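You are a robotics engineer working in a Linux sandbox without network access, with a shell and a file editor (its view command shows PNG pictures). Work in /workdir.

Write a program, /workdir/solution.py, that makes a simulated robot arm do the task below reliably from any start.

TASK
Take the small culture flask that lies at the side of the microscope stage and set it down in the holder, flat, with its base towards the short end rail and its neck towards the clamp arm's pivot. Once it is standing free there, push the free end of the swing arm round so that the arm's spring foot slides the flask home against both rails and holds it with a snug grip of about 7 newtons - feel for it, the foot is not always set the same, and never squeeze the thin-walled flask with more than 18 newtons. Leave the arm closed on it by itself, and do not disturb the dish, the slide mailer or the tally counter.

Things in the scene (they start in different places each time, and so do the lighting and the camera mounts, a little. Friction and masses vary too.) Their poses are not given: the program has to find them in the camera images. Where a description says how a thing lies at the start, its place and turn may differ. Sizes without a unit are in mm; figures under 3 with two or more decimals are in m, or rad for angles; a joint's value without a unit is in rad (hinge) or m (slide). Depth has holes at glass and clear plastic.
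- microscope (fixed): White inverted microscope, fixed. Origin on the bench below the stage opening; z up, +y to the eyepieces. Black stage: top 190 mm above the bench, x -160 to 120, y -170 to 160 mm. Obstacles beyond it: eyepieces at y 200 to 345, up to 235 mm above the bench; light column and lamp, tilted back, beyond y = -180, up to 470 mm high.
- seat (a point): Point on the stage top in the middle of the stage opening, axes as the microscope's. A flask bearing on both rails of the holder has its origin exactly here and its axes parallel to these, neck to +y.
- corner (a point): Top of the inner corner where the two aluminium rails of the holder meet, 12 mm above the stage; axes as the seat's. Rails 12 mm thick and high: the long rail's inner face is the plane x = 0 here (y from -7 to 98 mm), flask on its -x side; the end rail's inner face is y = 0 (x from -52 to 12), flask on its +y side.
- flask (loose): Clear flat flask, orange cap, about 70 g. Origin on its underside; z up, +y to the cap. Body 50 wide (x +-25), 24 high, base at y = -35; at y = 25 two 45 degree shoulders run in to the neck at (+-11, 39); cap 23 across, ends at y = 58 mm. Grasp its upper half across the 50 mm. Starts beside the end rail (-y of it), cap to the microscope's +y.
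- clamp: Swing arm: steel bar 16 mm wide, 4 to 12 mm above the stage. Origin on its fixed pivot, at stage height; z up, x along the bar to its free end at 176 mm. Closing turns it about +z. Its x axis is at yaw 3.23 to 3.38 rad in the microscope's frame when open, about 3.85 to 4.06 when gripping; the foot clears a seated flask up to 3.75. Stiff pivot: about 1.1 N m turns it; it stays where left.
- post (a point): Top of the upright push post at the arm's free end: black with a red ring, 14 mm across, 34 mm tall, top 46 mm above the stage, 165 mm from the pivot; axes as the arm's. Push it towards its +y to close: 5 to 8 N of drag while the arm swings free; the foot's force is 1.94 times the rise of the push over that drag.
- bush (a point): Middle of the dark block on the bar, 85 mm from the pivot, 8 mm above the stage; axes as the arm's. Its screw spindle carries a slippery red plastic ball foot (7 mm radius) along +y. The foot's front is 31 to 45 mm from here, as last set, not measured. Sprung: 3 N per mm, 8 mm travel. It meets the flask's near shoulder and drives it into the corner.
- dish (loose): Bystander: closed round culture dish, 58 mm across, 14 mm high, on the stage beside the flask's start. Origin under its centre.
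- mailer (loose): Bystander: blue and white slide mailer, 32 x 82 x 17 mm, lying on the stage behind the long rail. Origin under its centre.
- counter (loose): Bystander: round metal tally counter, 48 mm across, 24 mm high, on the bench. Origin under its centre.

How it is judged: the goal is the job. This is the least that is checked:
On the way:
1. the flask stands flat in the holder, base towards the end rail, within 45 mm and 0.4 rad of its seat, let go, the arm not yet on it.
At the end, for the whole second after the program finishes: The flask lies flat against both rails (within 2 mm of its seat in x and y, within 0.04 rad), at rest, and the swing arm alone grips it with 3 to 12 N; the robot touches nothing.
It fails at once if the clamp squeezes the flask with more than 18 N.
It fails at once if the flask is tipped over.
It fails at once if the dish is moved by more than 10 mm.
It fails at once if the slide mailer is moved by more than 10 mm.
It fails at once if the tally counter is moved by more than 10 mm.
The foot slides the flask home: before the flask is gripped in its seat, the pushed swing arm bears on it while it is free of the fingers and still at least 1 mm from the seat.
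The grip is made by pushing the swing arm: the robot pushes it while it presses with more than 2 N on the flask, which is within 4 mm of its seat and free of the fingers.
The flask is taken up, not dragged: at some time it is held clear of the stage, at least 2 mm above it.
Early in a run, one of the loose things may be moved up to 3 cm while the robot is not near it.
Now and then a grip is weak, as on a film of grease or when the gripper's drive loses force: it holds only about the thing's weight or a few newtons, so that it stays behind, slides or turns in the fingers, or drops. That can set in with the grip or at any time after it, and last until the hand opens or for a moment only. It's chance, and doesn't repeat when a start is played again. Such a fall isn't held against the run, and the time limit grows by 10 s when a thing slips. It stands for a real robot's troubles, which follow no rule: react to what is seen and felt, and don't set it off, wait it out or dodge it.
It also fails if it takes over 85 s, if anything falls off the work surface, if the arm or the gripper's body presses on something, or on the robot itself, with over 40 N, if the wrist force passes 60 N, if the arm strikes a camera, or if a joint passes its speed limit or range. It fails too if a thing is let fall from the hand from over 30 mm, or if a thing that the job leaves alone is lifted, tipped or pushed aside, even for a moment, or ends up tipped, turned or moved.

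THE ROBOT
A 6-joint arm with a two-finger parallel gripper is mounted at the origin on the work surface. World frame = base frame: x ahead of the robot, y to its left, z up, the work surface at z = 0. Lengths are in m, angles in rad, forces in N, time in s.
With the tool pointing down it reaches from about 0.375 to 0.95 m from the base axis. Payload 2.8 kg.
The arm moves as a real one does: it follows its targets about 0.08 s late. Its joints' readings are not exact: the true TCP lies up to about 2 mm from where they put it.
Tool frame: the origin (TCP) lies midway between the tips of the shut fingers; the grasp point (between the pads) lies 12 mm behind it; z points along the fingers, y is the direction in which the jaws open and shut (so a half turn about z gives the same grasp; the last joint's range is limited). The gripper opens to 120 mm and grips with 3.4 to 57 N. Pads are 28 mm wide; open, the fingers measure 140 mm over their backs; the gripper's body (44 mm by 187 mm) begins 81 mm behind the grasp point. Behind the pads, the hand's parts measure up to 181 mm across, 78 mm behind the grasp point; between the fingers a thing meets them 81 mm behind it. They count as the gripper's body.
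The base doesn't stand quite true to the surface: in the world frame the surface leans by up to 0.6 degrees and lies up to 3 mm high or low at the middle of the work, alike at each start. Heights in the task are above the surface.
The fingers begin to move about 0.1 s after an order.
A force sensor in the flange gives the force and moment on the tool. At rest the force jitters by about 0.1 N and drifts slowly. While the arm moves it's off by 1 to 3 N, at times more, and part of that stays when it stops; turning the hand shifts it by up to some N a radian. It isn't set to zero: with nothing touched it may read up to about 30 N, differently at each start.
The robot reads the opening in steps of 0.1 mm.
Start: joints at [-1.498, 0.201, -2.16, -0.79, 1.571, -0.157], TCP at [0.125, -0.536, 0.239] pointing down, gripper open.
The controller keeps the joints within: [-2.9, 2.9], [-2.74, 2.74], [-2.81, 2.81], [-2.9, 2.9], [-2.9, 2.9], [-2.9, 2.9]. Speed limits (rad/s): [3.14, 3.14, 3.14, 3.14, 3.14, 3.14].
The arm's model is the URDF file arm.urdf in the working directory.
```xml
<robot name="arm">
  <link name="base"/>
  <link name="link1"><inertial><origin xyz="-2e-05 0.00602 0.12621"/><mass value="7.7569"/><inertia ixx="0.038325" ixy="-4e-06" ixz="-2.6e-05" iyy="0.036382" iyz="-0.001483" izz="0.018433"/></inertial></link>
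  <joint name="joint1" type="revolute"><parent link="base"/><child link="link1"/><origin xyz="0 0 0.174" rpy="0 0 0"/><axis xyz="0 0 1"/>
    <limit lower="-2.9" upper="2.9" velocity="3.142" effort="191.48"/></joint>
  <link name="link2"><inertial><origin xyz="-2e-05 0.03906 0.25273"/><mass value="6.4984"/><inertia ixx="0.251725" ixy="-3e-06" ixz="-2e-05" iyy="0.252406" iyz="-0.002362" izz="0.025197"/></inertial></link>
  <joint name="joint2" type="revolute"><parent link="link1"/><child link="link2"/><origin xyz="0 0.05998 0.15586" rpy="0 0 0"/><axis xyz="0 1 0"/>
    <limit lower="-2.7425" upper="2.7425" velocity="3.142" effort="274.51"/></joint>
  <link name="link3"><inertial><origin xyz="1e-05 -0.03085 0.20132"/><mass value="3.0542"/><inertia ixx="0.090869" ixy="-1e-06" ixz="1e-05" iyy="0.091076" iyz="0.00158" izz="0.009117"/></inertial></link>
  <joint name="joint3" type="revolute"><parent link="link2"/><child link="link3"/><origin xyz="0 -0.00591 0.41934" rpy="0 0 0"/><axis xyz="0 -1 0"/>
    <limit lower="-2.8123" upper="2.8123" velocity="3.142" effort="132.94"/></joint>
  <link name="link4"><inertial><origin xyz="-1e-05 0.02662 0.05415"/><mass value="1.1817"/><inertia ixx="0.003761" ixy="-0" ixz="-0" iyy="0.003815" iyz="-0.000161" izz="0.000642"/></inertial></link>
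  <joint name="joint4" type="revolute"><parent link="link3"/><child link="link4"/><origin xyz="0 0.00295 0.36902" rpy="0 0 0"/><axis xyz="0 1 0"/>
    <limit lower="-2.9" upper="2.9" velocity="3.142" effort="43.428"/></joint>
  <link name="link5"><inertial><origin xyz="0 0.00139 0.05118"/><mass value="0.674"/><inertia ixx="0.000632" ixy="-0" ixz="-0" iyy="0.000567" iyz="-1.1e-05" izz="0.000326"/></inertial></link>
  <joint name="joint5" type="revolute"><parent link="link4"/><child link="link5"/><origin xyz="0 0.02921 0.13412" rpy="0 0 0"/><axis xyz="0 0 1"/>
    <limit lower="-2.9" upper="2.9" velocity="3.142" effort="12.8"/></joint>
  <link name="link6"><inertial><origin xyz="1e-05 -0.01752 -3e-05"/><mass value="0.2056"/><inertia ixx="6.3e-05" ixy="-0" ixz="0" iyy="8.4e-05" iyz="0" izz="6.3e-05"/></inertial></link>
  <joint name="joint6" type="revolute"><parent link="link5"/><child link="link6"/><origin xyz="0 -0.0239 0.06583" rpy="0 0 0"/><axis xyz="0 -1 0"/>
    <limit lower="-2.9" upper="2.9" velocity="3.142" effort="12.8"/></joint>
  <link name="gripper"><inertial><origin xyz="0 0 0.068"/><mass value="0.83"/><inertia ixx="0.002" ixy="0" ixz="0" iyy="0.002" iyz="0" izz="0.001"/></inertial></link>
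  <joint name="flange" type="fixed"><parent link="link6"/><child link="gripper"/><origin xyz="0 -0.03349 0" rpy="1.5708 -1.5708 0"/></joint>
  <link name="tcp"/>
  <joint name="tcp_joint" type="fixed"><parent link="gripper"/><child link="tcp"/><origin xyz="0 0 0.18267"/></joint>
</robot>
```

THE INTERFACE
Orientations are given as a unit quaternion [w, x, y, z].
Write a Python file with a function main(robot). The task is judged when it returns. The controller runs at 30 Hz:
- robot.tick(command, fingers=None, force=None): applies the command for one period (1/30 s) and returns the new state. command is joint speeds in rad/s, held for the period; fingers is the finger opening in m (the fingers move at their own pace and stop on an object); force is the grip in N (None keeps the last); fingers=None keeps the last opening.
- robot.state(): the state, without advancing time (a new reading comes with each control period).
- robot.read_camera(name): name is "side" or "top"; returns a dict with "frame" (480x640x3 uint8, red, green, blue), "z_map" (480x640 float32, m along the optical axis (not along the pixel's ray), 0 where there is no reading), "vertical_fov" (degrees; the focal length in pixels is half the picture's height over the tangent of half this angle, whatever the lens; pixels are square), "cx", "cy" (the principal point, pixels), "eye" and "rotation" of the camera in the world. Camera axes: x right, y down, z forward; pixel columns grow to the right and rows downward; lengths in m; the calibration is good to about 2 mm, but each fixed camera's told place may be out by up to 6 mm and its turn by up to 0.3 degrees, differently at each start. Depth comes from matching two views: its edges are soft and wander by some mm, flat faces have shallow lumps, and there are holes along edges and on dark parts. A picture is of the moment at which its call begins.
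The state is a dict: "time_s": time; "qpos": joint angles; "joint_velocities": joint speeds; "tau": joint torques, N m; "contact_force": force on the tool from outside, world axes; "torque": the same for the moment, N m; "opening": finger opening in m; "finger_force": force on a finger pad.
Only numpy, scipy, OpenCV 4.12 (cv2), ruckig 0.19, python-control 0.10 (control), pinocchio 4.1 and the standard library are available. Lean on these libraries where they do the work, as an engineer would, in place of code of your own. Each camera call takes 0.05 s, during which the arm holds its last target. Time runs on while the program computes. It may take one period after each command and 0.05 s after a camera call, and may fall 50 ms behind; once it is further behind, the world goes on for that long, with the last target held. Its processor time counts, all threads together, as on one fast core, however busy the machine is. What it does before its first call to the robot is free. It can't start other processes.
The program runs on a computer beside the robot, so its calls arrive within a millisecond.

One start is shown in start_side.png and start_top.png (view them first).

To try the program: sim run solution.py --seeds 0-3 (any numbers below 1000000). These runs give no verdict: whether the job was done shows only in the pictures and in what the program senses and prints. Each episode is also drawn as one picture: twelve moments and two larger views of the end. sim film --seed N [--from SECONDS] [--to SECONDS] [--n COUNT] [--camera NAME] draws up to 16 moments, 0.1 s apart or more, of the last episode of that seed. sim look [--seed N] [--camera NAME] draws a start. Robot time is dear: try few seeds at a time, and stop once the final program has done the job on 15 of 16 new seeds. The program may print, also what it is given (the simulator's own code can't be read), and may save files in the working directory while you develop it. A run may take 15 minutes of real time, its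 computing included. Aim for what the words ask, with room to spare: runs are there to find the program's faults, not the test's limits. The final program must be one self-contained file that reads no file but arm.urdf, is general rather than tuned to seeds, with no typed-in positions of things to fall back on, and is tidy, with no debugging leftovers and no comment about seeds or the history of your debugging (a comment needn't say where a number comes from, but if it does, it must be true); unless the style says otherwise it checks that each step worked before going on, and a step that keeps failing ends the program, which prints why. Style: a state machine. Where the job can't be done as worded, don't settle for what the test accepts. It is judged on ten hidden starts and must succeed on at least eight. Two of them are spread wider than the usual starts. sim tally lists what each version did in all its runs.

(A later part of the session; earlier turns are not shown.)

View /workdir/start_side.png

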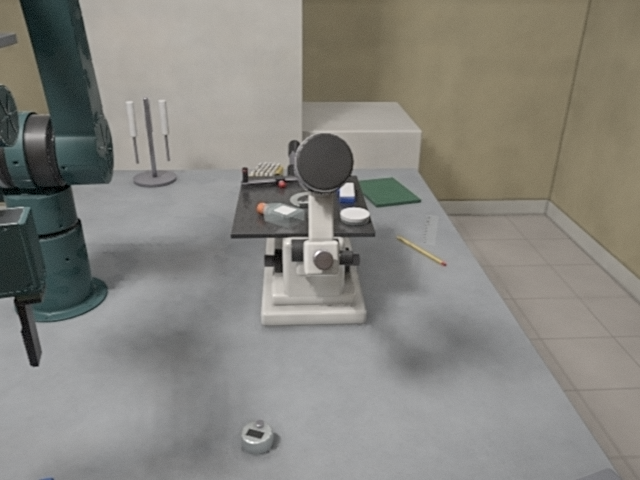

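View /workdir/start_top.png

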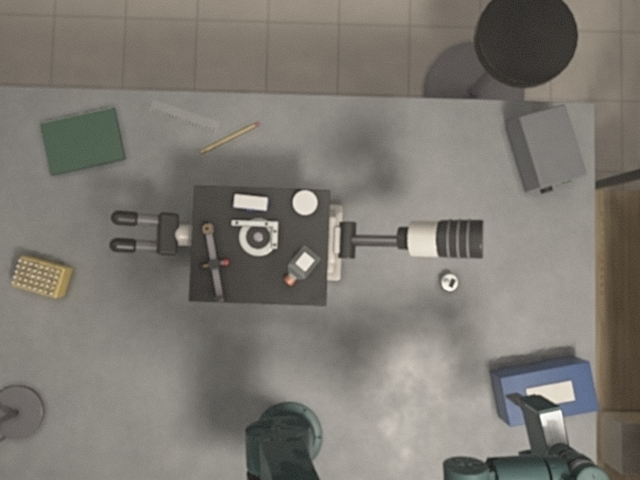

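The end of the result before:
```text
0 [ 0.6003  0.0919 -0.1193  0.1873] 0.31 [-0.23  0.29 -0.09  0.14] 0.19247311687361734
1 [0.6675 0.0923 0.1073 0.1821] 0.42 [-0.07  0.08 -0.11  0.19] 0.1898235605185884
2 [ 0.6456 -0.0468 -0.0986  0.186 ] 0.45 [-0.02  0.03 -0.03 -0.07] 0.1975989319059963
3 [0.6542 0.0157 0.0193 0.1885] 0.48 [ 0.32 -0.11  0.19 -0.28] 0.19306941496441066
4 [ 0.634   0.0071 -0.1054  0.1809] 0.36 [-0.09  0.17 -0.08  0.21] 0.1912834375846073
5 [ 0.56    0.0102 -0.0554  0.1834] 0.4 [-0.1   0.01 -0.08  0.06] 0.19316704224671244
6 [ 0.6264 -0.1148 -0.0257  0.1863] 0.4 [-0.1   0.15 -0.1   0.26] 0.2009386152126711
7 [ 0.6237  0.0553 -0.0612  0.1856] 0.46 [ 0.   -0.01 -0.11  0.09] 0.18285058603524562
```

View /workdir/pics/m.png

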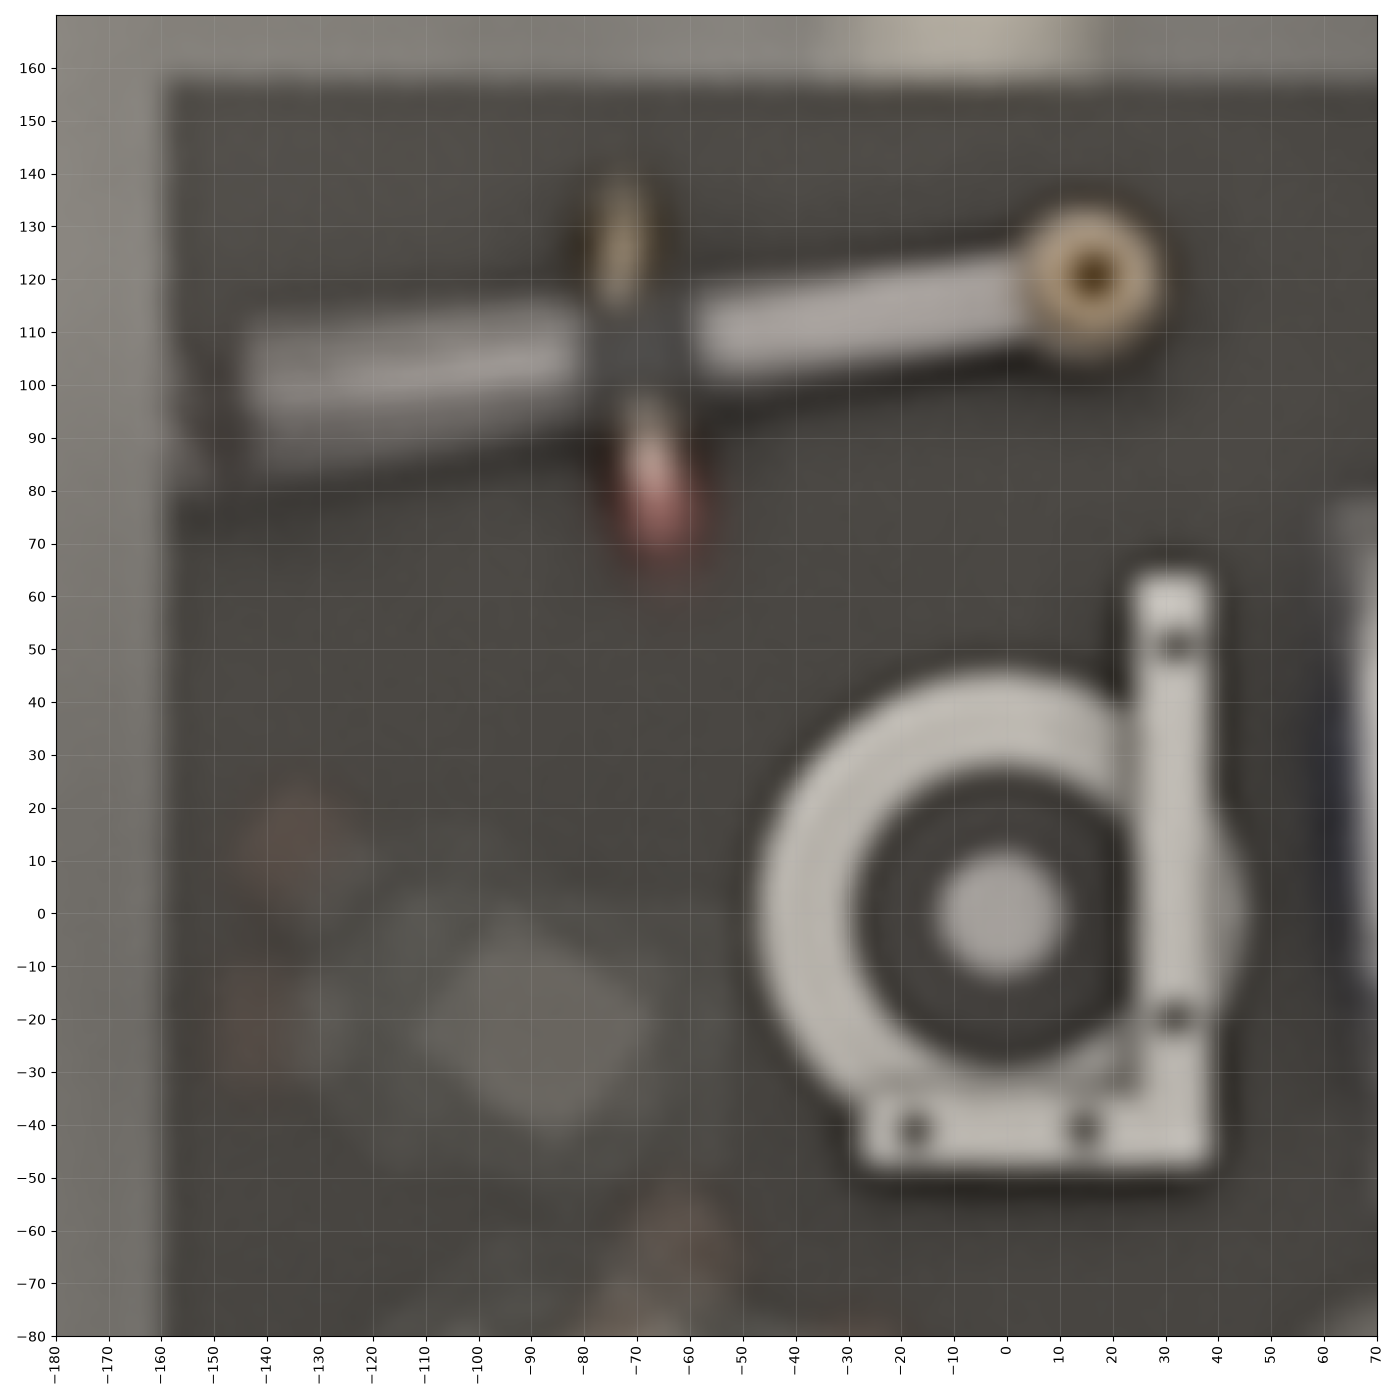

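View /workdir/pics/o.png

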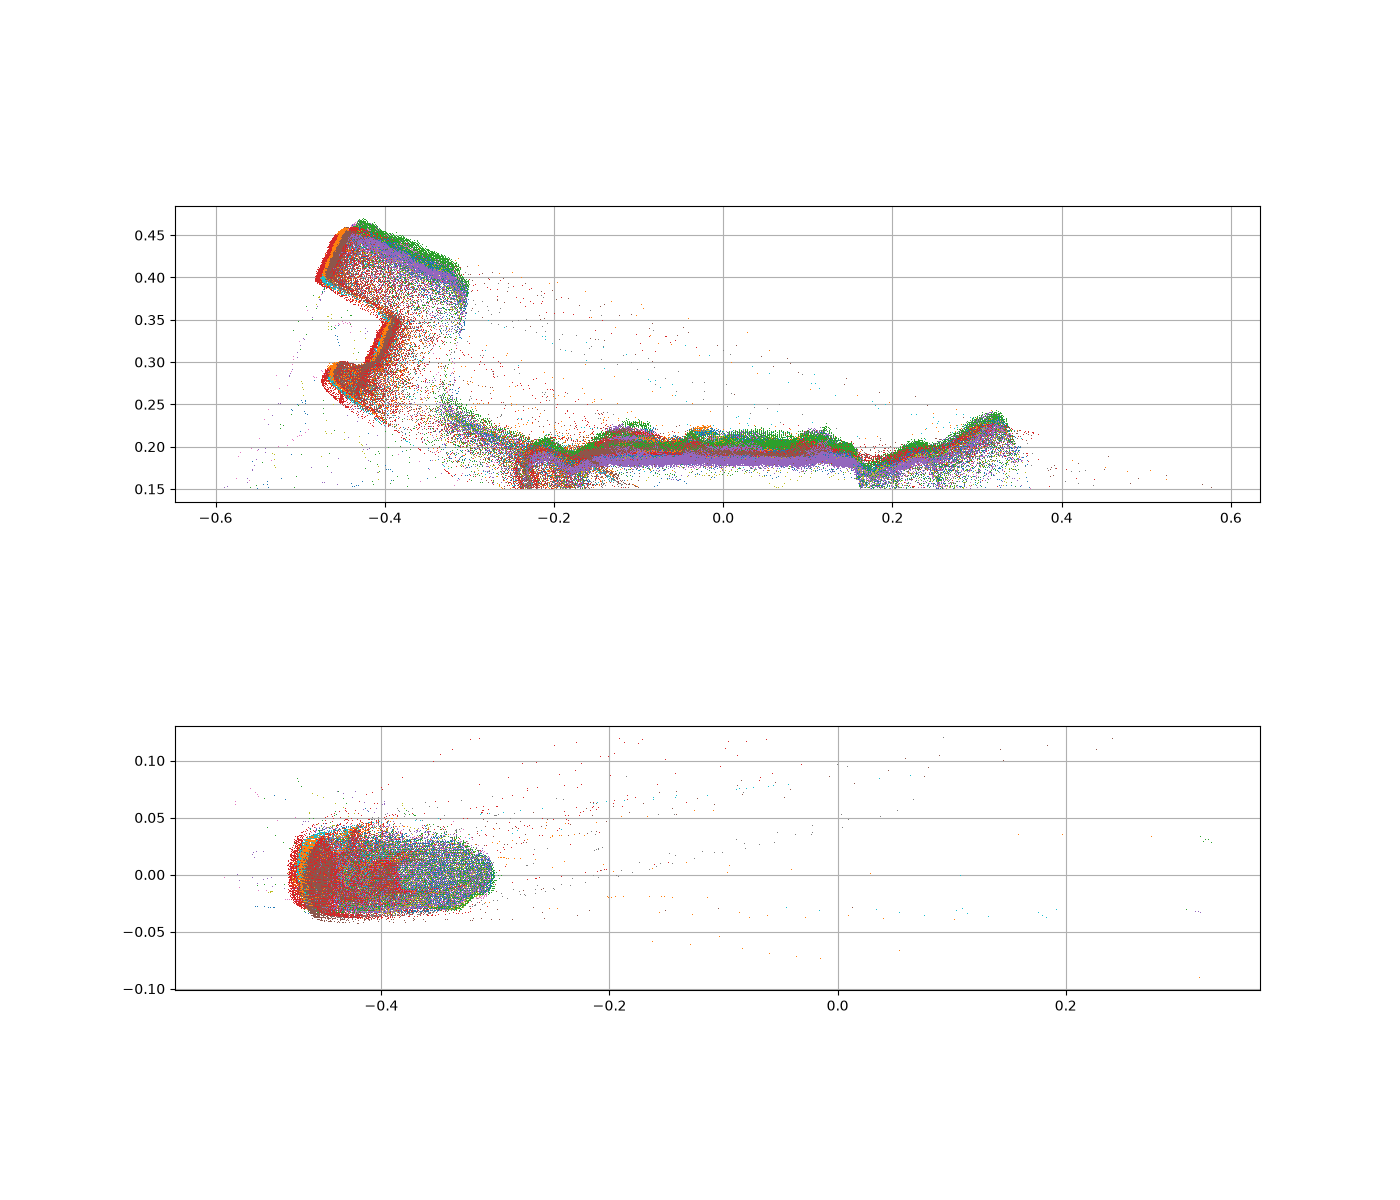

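```bash
cd /workdir; cat > dev/p1.py <<'E'
"""Put the culture flask into the microscope's holder and close the swing arm on it.

The top camera finds everything relative to the stage. The fingertips then touch the stage
and both rails, which ties the stage to the robot's own coordinates and so removes the
camera's mounting error. The grip of the clamp is set by feel. See Job for the states.

Units are m, rad, N and s. A "pose" is (x, y, yaw) in the microscope's frame, and heights
in that frame are counted from the stage top.
"""
import cv2
import numpy as np
import pinocchio as pin
from ruckig import InputParameter, Ruckig, Trajectory
from scipy import ndimage
from scipy.optimize import least_squares
from scipy.spatial.transform import Rotation

cv2.setNumThreads(1)

MM = 1e-3
DT = 1 / 30

# Shapes of the things, each in its own frame. Boxes are (x0, x1, y0, y1).
STAGE_HEIGHT = 190 * MM
STAGE = np.array([-160, 120, -170, 160]) * MM
LONG_RAIL = np.array([25, 37, -47, 63]) * MM
END_RAIL = np.array([-27, 37, -47, -35]) * MM
RAIL_HEIGHT = 12 * MM
RING_RADII = (28 * MM, 46 * MM)
FLASK_BODY = np.array([[-25, -35], [25, -35], [25, 25], [11, 39], [-11, 39], [-25, 25]]) * MM
FLASK_LABEL = np.array([-16, 16, -24, 12]) * MM
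FLASK_CAP = np.array([-11.5, 11.5, 44, 58]) * MM
FLASK_WIDTH = 50 * MM
FLASK_HEIGHT = 24 * MM
BAR_PARTS = np.array([[16, 73, -8, 8], [97, 152, -8, 8]]) * MM
BAR_HEIGHT = 12 * MM
HUB_RADIUS, HUB_HEIGHT = 13 * MM, 20 * MM
BUSH_ARM, POST_ARM = 85 * MM, 165 * MM
POST_RADIUS = 7 * MM
FOOT_RADIUS, FOOT_HEIGHT = 7 * MM, 8 * MM
FOOT_STIFFNESS = 3 / MM


class StepFailed(Exception):
    """A step failed in a way that trying again will not mend."""


# ---------------------------------------------------------------- plane geometry

def wrap(angle):
    return (angle + np.pi) % (2 * np.pi) - np.pi


def turn(points, angle):
    """Turn 2D or 3D points about z."""
    out = np.array(points, float)
    c, s = np.cos(angle), np.sin(angle)
    out[..., :2] = out[..., :2] @ np.array([[c, s], [-s, c]])
    return out


def to_parent(pose, points):
    """Map points out of the frame (x, y, yaw) or (x, y, yaw, z)."""
    out = turn(points, pose[2])
    out[..., :2] += pose[:2]
    if len(pose) > 3:
        out[..., 2] += pose[3]
    return out


def to_local(pose, points):
    """Inverse of to_parent."""
    out = np.array(points, float)
    out[..., :2] -= pose[:2]
    if len(pose) > 3:
        out[..., 2] -= pose[3]
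    return turn(out, -pose[2])


def corners(box):
    x0, x1, y0, y1 = box
    return np.array([[x0, y0], [x1, y0], [x1, y1], [x0, y1]])


def circle(radius, count=24):
    angles = np.linspace(0, 2 * np.pi, count, endpoint=False)
    return radius * np.column_stack([np.cos(angles), np.sin(angles)])


def outline(polygon, height, step, sides=None):
    """Rows of (point, outward normal) along the sides of an anticlockwise polygon."""
    rows = []
    for i in range(len(polygon)) if sides is None else sides:
        start, along = polygon[i], polygon[(i + 1) % len(polygon)] - polygon[i]
        length = np.linalg.norm(along)
        count = max(1, int(length / step))
        rows += [[*(start + along * (k + 1) / (count + 1)), height,
                  along[1] / length, -along[0] / length, 0] for k in range(count)]
    return np.array(rows)


# ---------------------------------------------------------------- vision

class View:
    """A few averaged pictures from the top camera."""

    CELL = 2 * MM      # cell size of the plan views
    HALF = 110         # cells from the middle of a plan view to its border

    def __init__(self, shots):
        first = shots[0]
        self.colour = np.mean([s["frame"] for s in shots], axis=0, dtype=np.float32) / 255
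        self.light = self.colour.mean(axis=2) ** 2.2
        self.depth = first["z_map"]
        self.holes = np.mean([s["z_map"] == 0 for s in shots], axis=0, dtype=np.float32)
        self.eye = np.asarray(first["eye"])
        self.axes = Rotation.from_quat(np.roll(first["rotation"], -1)).as_matrix()
        self.focal = self.depth.shape[0] / 2 / np.tan(np.radians(first["vertical_fov"]) / 2)
        self.centre = np.array([first["cx"], first["cy"]])

    def cloud(self):
        rows, cols = np.indices(self.depth.shape)
        rays = np.dstack([cols - self.centre[0], rows - self.centre[1],
                          np.full(rows.shape, self.focal)]) / self.focal
        return (rays * self.depth[..., None]) @ self.axes.T + self.eye

    def sample(self, image, points):
        """Values of an image at a 2D array of world points."""
        seen = (points - self.eye) @ self.axes
        pixels = self.centre + self.focal * seen[..., :2] / seen[..., 2:]
        return cv2.remap(image, pixels.astype(np.float32), None, cv2.INTER_CUBIC)

    def plan(self, image, stage, height):
        """The image as seen square from above, on a plane at some height over the stage."""
        y, x = np.mgrid[-self.HALF:self.HALF + 1, -self.HALF:self.HALF + 1] * self.CELL
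        return self.sample(image, to_parent(stage, np.dstack([x, y, np.full(x.shape, height)])))


def match_shape(layers, yaws):
    """Best pose of a flat pattern in plan views, and its mean correlation.

    Each layer is (plan view, [(polygon, shade), ...]); the pattern's surround is shade 0.
    """
    points = np.vstack([polygon for _, parts in layers for polygon, _ in parts])
    best_pose, best_score = None, -np.inf
    for yaw in yaws:
        cells = turn(points, yaw) / View.CELL
        low = np.floor(cells.min(axis=0)) - 3
        width, height = (cells.max(axis=0) - low + 4).astype(int)
        total = 0
        for plan, parts in layers:
            pattern = np.zeros((height, width), np.float32)
            for polygon, shade in parts:
                drawn = np.round((turn(polygon, yaw) / View.CELL - low) * 16).astype(np.int32)
                cv2.fillPoly(pattern, [drawn], shade, shift=4)
            total = total + cv2.matchTemplate(plan, pattern, cv2.TM_CCOEFF_NORMED)
        _, score, _, place = cv2.minMaxLoc(total / len(layers))
        if score > best_score:
            best_pose, best_score = np.array([*((place - low - View.HALF) * View.CELL), yaw]), score
    return best_pose, best_score


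def find_edges(view, image, frame, edges, reach):
    """Offsets along the normals at which the image falls fastest, and how much to trust each."""
    steps = np.arange(-reach, reach, 0.1 * MM)
    lines = edges[:, None, :3] + edges[:, None, 3:] * steps[None, :, None]
    profile = view.sample(image, to_parent(frame, lines))
    fall = -ndimage.gaussian_filter1d(profile, 6, axis=1, order=1, mode="nearest")
    strength = fall.max(axis=1)
    return steps[fall.argmax(axis=1)], np.clip(strength / (np.median(strength) + 1e-9), 0, 1)


def fit_edges(view, stage, pose, features, reaches=(5 * MM, 3.5 * MM)):
    """Refine a pose on (image, outline, weight) features; also returns the median miss."""
    edges = np.vstack([e for _, e, _ in features])
    x, y, _, nx, ny, _ = edges.T
    motion = np.column_stack([nx, ny, x * ny - y * nx])
    for reach in reaches:
        frame = [*to_parent(stage[:3], pose[:2]), stage[2] + pose[2], stage[3]]
        found = [find_edges(view, image, frame, e, reach) for image, e, _ in features]
        offsets = np.concatenate([offset for offset, _ in found])
        trust = np.concatenate([t * weight for (_, t), (_, _, weight) in zip(found, features)])
        step = robust_solve(motion, offsets, trust)
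        pose = np.array([*to_parent(pose, step[:2]), pose[2] + step[2]])
    return pose, np.median(np.abs(motion @ step - offsets))


def robust_solve(matrix, offsets, trust):
    scaled = matrix * trust[:, None] / MM
    return least_squares(lambda p: scaled @ p - offsets * trust / MM, np.zeros(matrix.shape[1]),
                         jac=lambda p: scaled.copy(), loss="soft_l1", f_scale=0.5, x_scale="jac").x


def find_stage(view):
    """The microscope's frame (x, y, yaw, z of the stage top) as the camera sees it."""
    cloud = view.cloud()
    level = np.abs(cloud[..., 2] - STAGE_HEIGHT - 10 * MM) < 35 * MM
    pixel = (view.eye[2] - STAGE_HEIGHT) / view.focal
    solid = ndimage.binary_fill_holes(level | (view.depth == 0)).astype(np.uint8)
    inside = cv2.distanceTransform(solid, cv2.DIST_L2, 5) * pixel
    core = level & (inside > 100 * MM)
    if not core.any():
        raise StepFailed("the microscope's stage is not in view")
    rough = np.array([*np.median(cloud[core][:, :2], axis=0), 0, STAGE_HEIGHT])

    holder = [(circle(RING_RADII[1]), 1), (circle(RING_RADII[0]), 0),
              (corners(LONG_RAIL), 1), (corners(END_RAIL), 1)]
    plan = view.plan(view.colour.mean(axis=2), rough, RAIL_HEIGHT)
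    pose, score = match_shape([(plan, holder)], np.arange(-np.pi, np.pi, 0.05))
    if score < 0.45:
        raise StepFailed("the holder was not recognised on the stage")
    stage = rough + [*pose, 0]

    # The stage's rim gives the exact place and turn, and its size in the picture the height.
    rim = outline(corners(STAGE), 0, 7 * MM)
    x, y, _, nx, ny, _ = rim.T
    for reach in (16 * MM, 7 * MM, 4 * MM):
        rays = rim[:, :3] - to_local(stage, view.eye)
        rise = -(rays[:, 0] * nx + rays[:, 1] * ny) / rays[:, 2]
        motion = np.column_stack([nx, ny, x * ny - y * nx, rise])
        offsets, trust = find_edges(view, -view.light, stage, rim, reach)
        step = robust_solve(motion, offsets, trust)
        stage = stage + [*turn(step[:2], stage[2]), *step[2:]]
    if np.median(np.abs(motion @ step - offsets)) > 1.2 * MM:
        raise StepFailed("the stage's rim does not fit the picture")
    DBG("stage", stage, score, rough[:3] + pose - stage[:3], np.median(np.abs(motion @ step - offsets)))
    return stage


def find_flask(view, stage):
    """The flask's pose, from the hole that it leaves in the depth map, its label and its cap."""
    orange = np.clip(view.colour[..., 0] - view.colour[..., 2], 0, 1)
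    label, cap = corners(FLASK_LABEL), corners(FLASK_CAP)
    holes = view.plan(view.holes, stage, FLASK_HEIGHT * 0.75)
    pose, score = match_shape([(holes, [(FLASK_BODY, 1), (label, 0)]),
                               (view.plan(orange, stage, FLASK_HEIGHT / 2), [(cap, 1)])],
                              np.arange(-np.pi, np.pi, 0.08))
    pose, miss = fit_edges(view, stage, pose, [
        (view.holes, outline(FLASK_BODY, FLASK_HEIGHT / 2, 2 * MM, (0, 1, 2, 4, 5)), 1)])
    pose[2] = wrap(pose[2])
    DBG("flask", pose, score, miss)
    return pose


def clamp_features(view):
    bar = np.vstack([outline(corners(part), BAR_HEIGHT, 2 * MM, (0, 2)) for part in BAR_PARTS])
    hub = outline(circle(HUB_RADIUS), HUB_HEIGHT, 2 * MM, range(4, 20))
    return [(view.light, bar, 1), (view.colour[..., 0] ** 2.2, hub, 1)]


def find_clamp(view, stage):
    """The swing arm's pose."""
    parts = [(corners(part), 1) for part in BAR_PARTS] + [(circle(HUB_RADIUS), 1)]
    whole = [(corners([0, POST_ARM, *BAR_PARTS[0, 2:]]), 1), (circle(HUB_RADIUS), 1)]
    heights = view.plan((view.cloud()[..., 2] * (view.depth > 0)).astype(np.float32), stage, BAR_HEIGHT)
    floor = np.median(heights[np.abs(heights - STAGE_HEIGHT) < 25 * MM])
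    pose, score = match_shape([(view.plan(view.colour.mean(axis=2), stage, BAR_HEIGHT), parts),
                               (np.clip((heights - floor) / HUB_HEIGHT, 0, 1), whole)],
                              np.arange(3.05, 4.25, 0.025))
    pose, miss = fit_edges(view, stage, pose, clamp_features(view))
    DBG("clamp", pose, score, miss)
    return pose

def DBG(*a): print(*[np.round(x,4) if not isinstance(x,str) else x for x in a])
np.set_printoptions(suppress=True)
E
cat > dev/t1.py <<'E'
from p1 import *
from v import load
import time, matplotlib; matplotlib.use('Agg'); import matplotlib.pyplot as plt
A=[];H=[];C=[];B=[]
for i in range(8):
    t=time.process_time();v=View(load(i)['top'][:3]);s=find_stage(v);t1=time.process_time();f=find_flask(v,s);t2=time.process_time();c=find_clamp(v,s);print(t1-t,t2-t1,time.process_time()-t2)
    y,x=np.mgrid[.07:-.05:-.00025,-.04:.04:.00025]
    A.append(v.sample(v.colour**2.2,to_parent(s,to_parent(f,np.dstack([x,y,x*0+.024])))))
    B.append(v.sample(v.colour,to_parent(s,to_parent(f,np.dstack([x,y,x*0+.012])))))
    H.append(v.sample(v.holes,to_parent(s,to_parent(f,np.dstack([x,y,x*0+.024])))))
    y,x=np.mgrid[.055:-.035:-.00025,-.02:.19:.00025]
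    C.append(v.sample(v.colour,to_parent(s,to_parent(c,np.dstack([x,y,x*0+.012])))))
fig,ax=plt.subplots(1,3,figsize=(18,9))
for a,I in zip(ax,(A,B,H)):
    a.imshow(np.clip(np.mean(I,0),0,1),extent=[-40,40,-50,70]);a.set_xticks(range(-40,40,5));a.set_yticks(range(-50,70,5));a.grid(alpha=.3)
plt.tight_layout();plt.savefig('pics/m.png')
fig,ax=plt.subplots(4,2,figsize=(18,15))
for a,I in zip(ax.flat,C):
    a.imshow(np.clip(I,0,1),extent=[-20,190,-35,55]);a.set_xticks(range(-20,190,10));a.set_yticks(range(-30,55,10));a.grid(alpha=.2)
plt.tight_layout();plt.savefig('pics/o.png')
E
python3 dev/t1.py
```

View /workdir/pics/m.png

View /workdir/pics/o.png

```text
stage [ 0.6     0.091  -0.1212  0.192 ] 0.8432 [ 0.0002 -0.0007  0.0296] 0.0005
flask [-0.0986 -0.0955 -0.8672] 0.8645 0.0005
clamp [0.011  0.1178 3.2268] 0.7066 0.001
0.27529910300000004 0.199909726 0.16398789999999996
stage [0.6667 0.0911 0.1063 0.1885] 0.7942 [-0.0013 -0.0012  0.0021] 0.0007
flask [-0.0784 -0.0955 -1.4235] 0.8483 0.0006
clamp [0.0118 0.1181 3.34  ] 0.7107 0.0007
0.21263292599999994 0.09947224400000021 0.08237986599999969
stage [ 0.6451 -0.0469 -0.0971  0.191 ] 0.8137 [0.0003 0.0013 0.0055] 0.0005
flask [-0.0297 -0.1237  1.4718] 0.8535 0.0012
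clamp [0.012  0.1183 3.2672] 0.6974 0.0002
0.1460741010000004 0.09653930899999974 0.07903335399999989
stage [0.6538 0.0149 0.0215 0.1951] 0.8404 [ 0.0009  0.0005 -0.0131] 0.0004
flask [-0.0689 -0.1024  2.4677] 0.8458 0.0008
clamp [0.0134 0.1181 3.2226] 0.6973 0.001
0.12392227999999994 0.09481841699999993 0.07811536100000005
stage [ 0.6333  0.0067 -0.1054  0.1857] 0.8457 [-0.0003 -0.0011  0.0138] 0.0005
flask [-0.0879 -0.0222  1.5318] 0.799 0.0007
clamp [0.0117 0.1171 3.328 ] 0.7055 0.0007
0.14076527400000005 0.0989089919999997 0.08449264800000034
stage [ 0.5597  0.0098 -0.0568  0.1874] 0.8559 [-0.0014 -0.0005  0.0152] 0.0007
flask [-0.0928 -0.0178  0.9328] 0.8617 0.0004
clamp [0.0119 0.118  3.3043] 0.7058 0.0005
0.13576672400000023 0.12957948399999974 0.11323655300000013
stage [ 0.6262 -0.1147 -0.0276  0.1901] 0.8371 [-0.001   0.0011 -0.014 ] 0.0005
flask [-0.0326 -0.1062 -1.8304] 0.8505 0.0011
clamp [0.0138 0.1185 3.3227] 0.7174 0.0009
0.14471504200000052 0.14268622699999955 0.10264511300000034
stage [ 0.6236  0.0545 -0.061   0.19  ] 0.8371 [ 0.001  -0.0001  0.0194] 0.0006
flask [-0.0316 -0.1108  0.9678] 0.8673 0.0008
clamp [0.0135 0.1178 3.2485] 0.7071 0.0009
0.1338258649999995 0.09757263500000057 0.07961468999999965
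```

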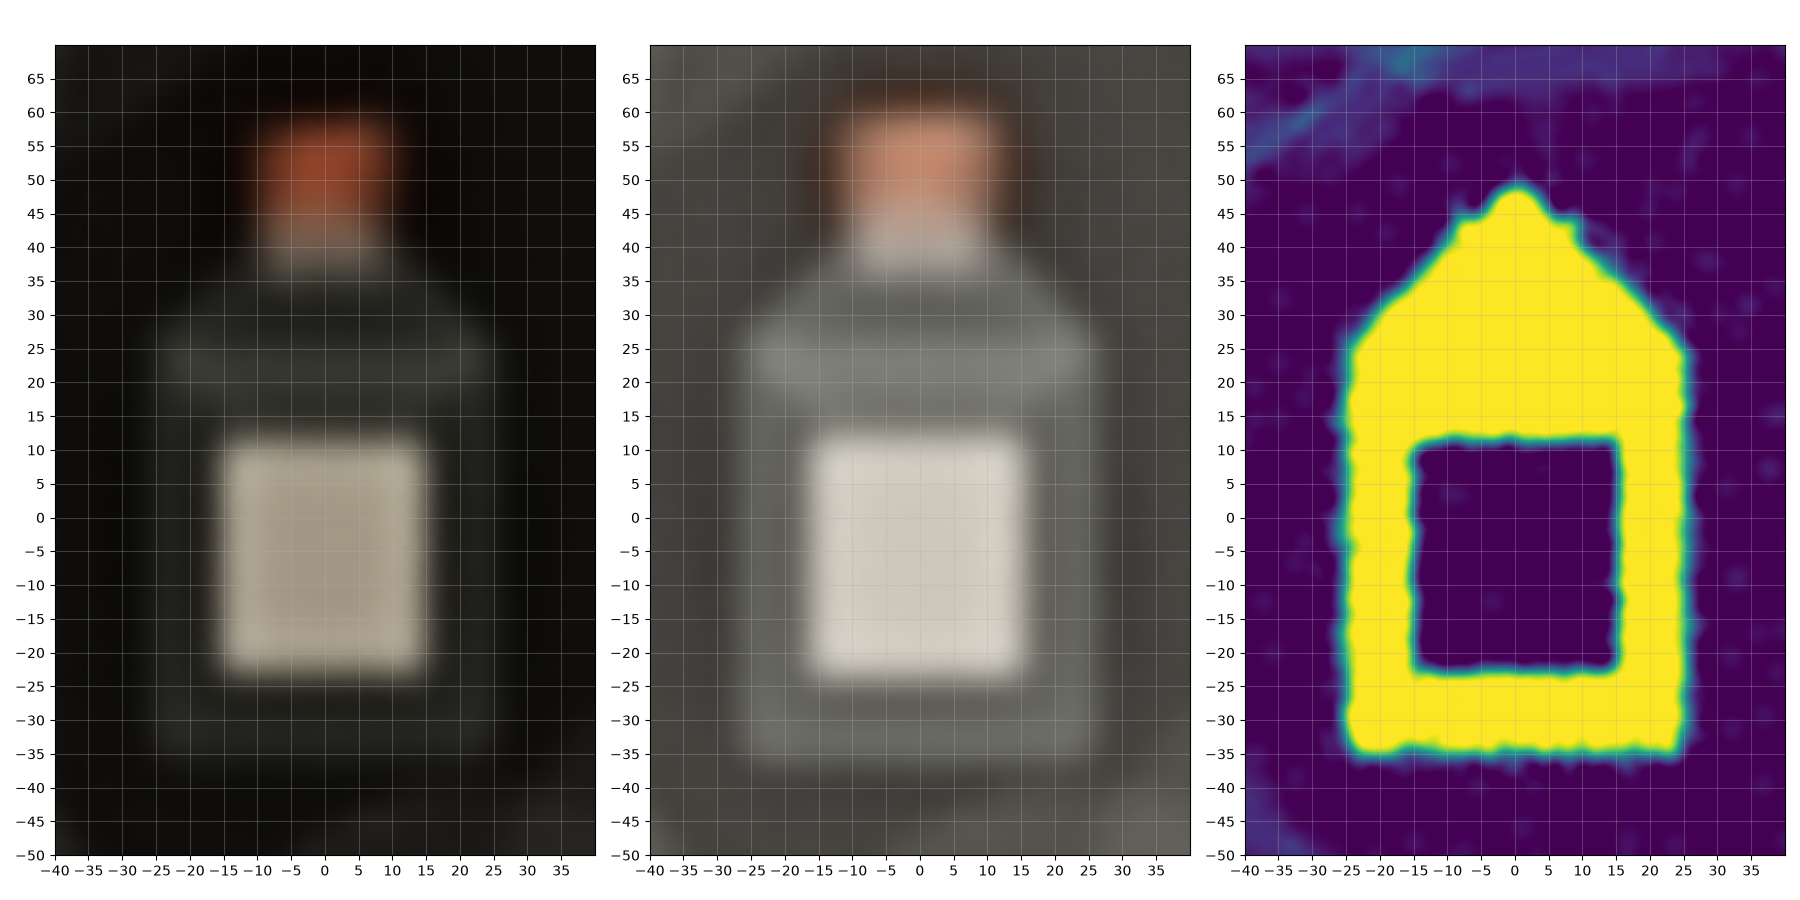

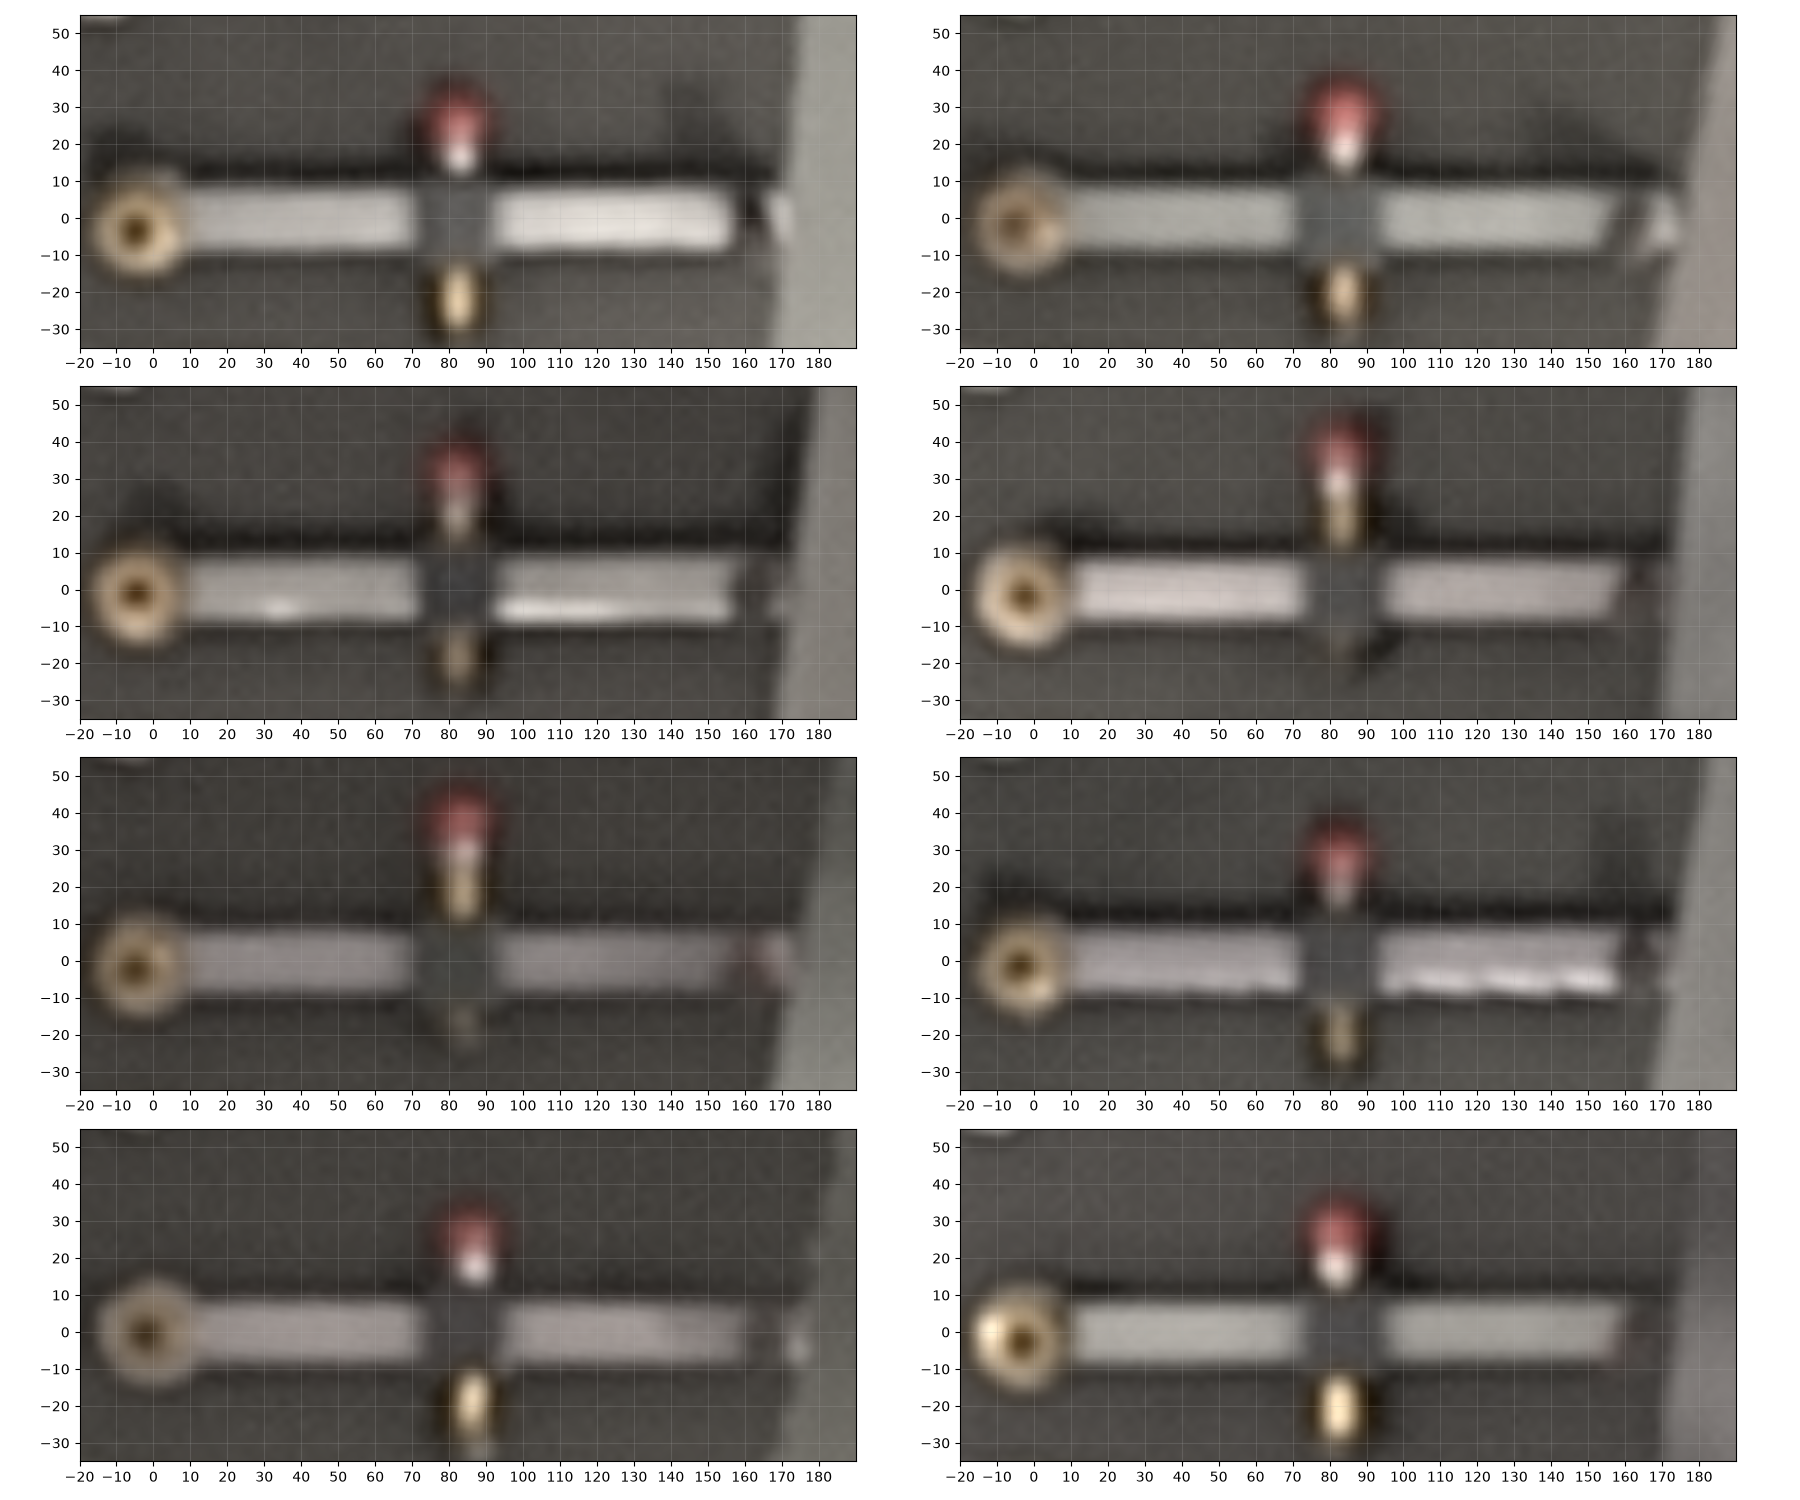

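```bash
cd /workdir; python3 - <<'E'
s=open('dev/p1.py').read()
s=s.replace("[-16, 16, -24, 12]","[-15, 15, -22, 12]").replace("13 * MM, 20 * MM","12 * MM, 22 * MM").replace("[[16, 73, -8, 8], [97, 152, -8, 8]]","[[16, 74, -8, 8], [96, 152, -8, 8]]")
a=s.index("    pose, miss = fit_edges(view, stage, pose, [\n        (view.holes");b=s.index("def find_clamp")
s=s[:a]+'''    if score < 0.45:
        return None
    silhouette = outline(FLASK_BODY, FLASK_HEIGHT, 2 * MM, (0, 1, 5))
    towards_eye = to_local(pose, to_local(stage, view.eye))
    silhouette[silhouette[:, 3:] @ towards_eye > FLASK_WIDTH / 2, 2] = 0
    label_edges = outline(label, FLASK_HEIGHT, 2 * MM)
    pose, miss = fit_edges(view, stage, pose, [
        (view.holes, silhouette, 0.6), (-view.holes, label_edges, 0.6), (view.light, label_edges, 1),
        (orange, outline(cap, FLASK_HEIGHT / 2, 2 * MM, (1, 3)), 0.6)])
    pose[2] = wrap(pose[2])
    DBG("flask", pose, score, miss)
    return pose


'''+s[b:]
s=s.replace('''    pose, miss = fit_edges(view, stage, pose, clamp_features(view))
    DBG("clamp", pose, score, miss)
    return pose
''','''    if score < 0.35:
        raise StepFailed("the swing arm was not recognised")
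    bar = np.vstack([outline(corners(BAR_PARTS[0]), BAR_HEIGHT, 2 * MM, (0, 1, 2)),
                     outline(corners(BAR_PARTS[1]), BAR_HEIGHT, 2 * MM, (0, 2, 3))])
    pose, miss = fit_edges(view, stage, pose, [(view.colour.mean(axis=2), bar, 1)])
    DBG("clamp", pose, score, miss)
    return pose


def find_foot(view, stage, clamp):
    """Distance from the bar's axis to the front of the red ball foot."""
    y, x = np.mgrid[14:54:0.5, -12:12.1:0.5] * MM
    points = to_parent(clamp, np.dstack([x + BUSH_ARM, y, np.full(x.shape, FOOT_HEIGHT)]))
    red = view.sample(view.colour[..., 0] - view.colour[..., 1], to_parent(stage, points))
    if red.max() - np.median(red) < 0.04:
        raise StepFailed("the swing arm's red foot was not seen")
    weight = np.clip(red - (red.max() + np.median(red)) / 2, 0, None)
    return np.average(y, weights=weight) + FOOT_RADIUS
''')
open('dev/p1.py','w').write(s)
E
sed -i 's/c=find_clamp(v,s);print(.*/c=find_clamp(v,s);print("foot",find_foot(v,s,c))/' dev/t1.py; python3 dev/t1.py | grep -v stage
cat > dev/p2.py <<'E'


# ---------------------------------------------------------------- motion

class Arm:
    """Moves the downward hand in the microscope's frame.

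    A hand place is (x, y, z, yaw) of the TCP; yaw is the direction in which the jaws open.
    """

    JOINT_SPEED = 2.6
    WRIST_RANGE = 2.75

    def __init__(self, robot, model):
        self.robot = robot
        self.model, self.data = model, model.createData()
        self.tcp = model.getFrameId("tcp")
        self.state = robot.state()
        self.joints = np.array(self.state["qpos"], float)
        self.frame = np.zeros(4)
        tool = self.tool(self.joints)
        self.target = np.array([*tool.translation, np.arctan2(tool.rotation[1, 1], tool.rotation[0, 1])])

    def set_frame(self, frame):
        world = to_parent(self.frame, self.target[:3])
        self.target = np.array([*to_local(frame, world), self.target[3] + self.frame[2] - frame[2]])
        self.frame = np.array(frame)

    def tool(self, joints):
        pin.framesForwardKinematics(self.model, self.data, joints)
        return self.data.oMf[self.tcp].copy()

    def position(self):
        return to_local(self.frame, self.tool(np.asarray(self.state["qpos"])).translation)

    def force(self):
        return turn(self.state["contact_force"], -self.frame[2])

    def solve(self, place):
        yaw = place[3] + self.frame[2]
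        c, s = np.cos(yaw), np.sin(yaw)
        goal = pin.SE3(np.array([[-s, c, 0], [c, s, 0], [0, 0, -1]]), to_parent(self.frame, place[:3]))
        joints = self.joints.copy()
        for _ in range(10):
            error = pin.log6(self.tool(joints).actInv(goal)).vector
            if np.linalg.norm(error) < 1e-7:
                if np.all(np.abs(joints) < self.model.upperPositionLimit - 0.02):
                    return joints
                break
            jacobian = pin.computeFrameJacobian(self.model, self.data, joints, self.tcp)
            joints += np.linalg.solve(jacobian, error)
        raise StepFailed(f"the hand cannot reach {np.round(place, 3)}")

    def step(self, place, fingers=None, grip=None):
        """One control period towards a nearby place."""
        speeds = (self.solve(place) - self.joints) / DT
        speeds /= max(1, np.abs(speeds).max() / self.JOINT_SPEED)
        self.state = self.robot.tick(speeds, fingers, grip)
        self.joints += speeds * DT
        self.target = np.array(place, float)

    def hold(self, seconds):
        """Stand still; returns the mean force over the second half of the time."""
        forces = []
        for _ in range(round(seconds / DT)):
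            self.step(self.target)
            forces.append(self.force())
        return np.mean(forces[len(forces) // 2:], axis=0)

    def move(self, place, speed=0.45, accel=1.4, until=None):
        """Go straight to a place. Returns True if until() ended the move early."""
        start, change = self.target.copy(), np.asarray(place, float) - self.target
        length, angle = max(np.linalg.norm(change[:3]), 0.1 * MM), max(abs(change[3]), 1e-3)
        request, profile = InputParameter(1), Trajectory(1)
        request.current_position, request.target_position = [0.0], [1.0]
        request.max_velocity = [min(speed / length, 1.6 / angle)]
        request.max_acceleration = [min(accel / length, 5.0 / angle)]
        request.max_jerk = [10 * request.max_acceleration[0]]
        Ruckig(1).calculate(request, profile)
        for t in np.arange(DT, profile.duration + DT, DT):
            self.step(start + change * profile.at_time(min(t, profile.duration))[0][0])
            if until and until():
                return True
        return False

    def move_z(self, z, **options):
        return self.move([*self.target[:2], z, self.target[3]], **options)

    def order_fingers(self, opening, grip=None):
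        self.step(self.target, opening, grip)
E
cat > dev/log.py <<'E'

import pickle
def DBG(*a): print(*[np.round(x,4) if not isinstance(x,str) else x for x in a])
np.set_printoptions(suppress=True,linewidth=200)
class _Log:
    def __init__(s,r): s.r=r;s.L=[];s.C=[]
    def state(s): return s.r.state()
    def tick(s,c,f=None,g=None):
        st=s.r.tick(c,f,g);s.L.append(dict(st,cmd=np.array(c),fingers=f,frame=s.arm.frame.copy(),target=s.arm.target.copy()));return st
    def read_camera(s,n):
        c=s.r.read_camera(n);s.C.append(dict(c,name=n,k=len(s.L)));return c
_main=main
_init=Arm.__init__
def _i(self,robot,model): robot.arm=self;_init(self,robot,model)
Arm.__init__=_i
def main(robot):
    l=_Log(robot)
    try:_main(l)
    finally:
        tag='%.5f'%l.C[0]['eye'][0];print('tag',tag);pickle.dump((l.L,l.C),open('data/r_%s.pkl'%tag,'wb'))
E
cat > dev/e1.py <<'E'

def main(robot):
    arm=Arm(robot,pin.buildModelFromUrdf('arm.urdf'))
    v=View([robot.read_camera('top') for _ in range(3)]);st=find_stage(v);arm.set_frame(st);print(arm.target)
    arm.order_fingers(0,15)
    arm.move([-.28,-.35,.1,arm.target[3]])
    yaw=np.round(arm.target[3]/np.pi)*np.pi
    arm.move([-.01,.01,.08,yaw]);print(arm.joints)
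    arm.move_z(.01)
    def touch(d,dist,sp):
        d=np.array(d,float);f0=arm.hold(.4);print('err',arm.position()-arm.target[:3])
        h=arm.move(arm.target+[*(d*dist),0],speed=sp,accel=.1,until=lambda:(f0-arm.force())@d>3)
        p=arm.position();t=arm.target.copy();f=arm.hold(.4);DBG('touch',d,h,arm.state['time_s'],p*1e3,t*1e3,arm.position()*1e3,f-f0)
        arm.move([*(p-d*.004),arm.target[3]]);return p
    z=touch([0,0,-1],.02,.006)[2]
    robot.read_camera('top');robot.read_camera('side')
    x=touch([1,0,0],.04,.008)[0];arm.move(arm.target-[.015,0,0,0])
    y=touch([0,-1,0],.05,.008)[1]
    arm.move_z(z+.03);arm.move([x-.005,y-.048,z+.03,yaw]);arm.move_z(z+.004)
    touch([0,1,0],.03,.004)
    arm.move_z(z+.03);arm.move([x-.019,y+.01,z+.03,yaw+np.pi/2]);print(arm.joints);arm.move_z(z+.004)
    touch([0,-1,0],.04,.008)
    arm.move_z(.1);arm.move([-.28,-.5,.15,yaw]);arm.order_fingers(.05);arm.hold(.7);robot.read_camera('side')
E
cat dev/p1.py dev/p2.py dev/e1.py dev/log.py > dev/x.py; sim run dev/x.py --seeds 5; ls pics
```

```text
flask [-0.0998 -0.0964 -0.863 ] 0.8714 0.0005
clamp [0.0144 0.1184 3.2302] 0.7028 0.0004
foot 0.03287951915355057
flask [-0.0795 -0.0957 -1.4217] 0.8655 0.0005
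clamp [0.0148 0.1184 3.3384] 0.7039 0.0005
foot 0.03514787690015812
flask [-0.0305 -0.1236  1.4711] 0.8482 0.0005
clamp [0.0151 0.1187 3.2669] 0.6894 0.0005
foot 0.039302943697409345
flask [-0.0692 -0.1021  2.4713] 0.8558 0.0004
clamp [0.0144 0.1179 3.2204] 0.6836 0.0004
foot 0.044488056310091964
flask [-0.0882 -0.023   1.5314] 0.8074 0.0006
clamp [0.0154 0.1182 3.3309] 0.6948 0.0004
foot 0.04496292385245219
flask [-0.0927 -0.0186  0.9354] 0.8683 0.0004
clamp [0.0144 0.1183 3.3054] 0.7015 0.0006
foot 0.03526394055540444
flask [-0.0337 -0.1063 -1.8454] 0.8626 0.0007
clamp [0.0155 0.1186 3.3202] 0.7082 0.0004
foot 0.03357956307805108
flask [-0.0321 -0.1111  0.9616] 0.8721 0.0004
clamp [0.0142 0.1188 3.264 ] 0.6976 0.0004
foot 0.03363693568280899
seed 5: stopped at 5.82 s: the program stopped with an error, or used up its computing time (5.82 s, 0.07 s of it while the program computed)
  peaks (forces smoothed over 0.04 s; joint_speed as a share of its limit): {'wrist_N': 8.95, 'joint_speed': 0.44}
  printed:
    Traceback (most recent call last):
      File "/workdir/dev/x.py", line 412, in main
        try:_main(l)
            ~~~~~^^^
      File "/workdir/dev/x.py", line 386, in main
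        z=touch([0,0,-1],.02,.006)[2]
          ~~~~~^^^^^^^^^^^^^^^^^^^
      File "/workdir/dev/x.py", line 384, in touch
        p=arm.position();t=arm.target.copy();f=arm.hold(.4);DBG('touch',d,h,arm.state['time_s'],p*1e3,t*1e3,arm.position()*1e3,f-f0)
                                                            ~~~^^^^^^^^^^^^^^^^^^^^^^^^^^^^^^^^^^^^^^^^^^^^^^^^^^^^^^^^^^^^^^^^^^^^^
      File "/workdir/dev/x.py", line 397, in DBG
        def DBG(*a): print(*[np.round(x,4) if not isinstance(x,str) else x for x in a])
                             ~~~~~~~~^^^^^
    numpy._core._exceptions._UFuncOutputCastingError: Cannot cast ufunc 'multiply' output from dtype('float64') to dtype('bool') with casting rule 'same_kind'
    stage [ 0.5597  0.0098 -0.0568  0.1874] 0.8559 [-0.0014 -0.0005  0.0152] 0.0007
    [-0.40330285 -0.56477333  0.04702067 -2.85503415]
    [-0.12021251  0.14647535 -2.12249008 -0.69816543  1.57079609  1.50740738]
    err [ 0.00497528 -0.00059114  0.00394392]
    tag 0.48384
seed 5 drawn, picture: /workdir/pics/film_9_5.png
1 run
S.png
T.png
Z.png
film_9_5.png
m.png
o.png
```

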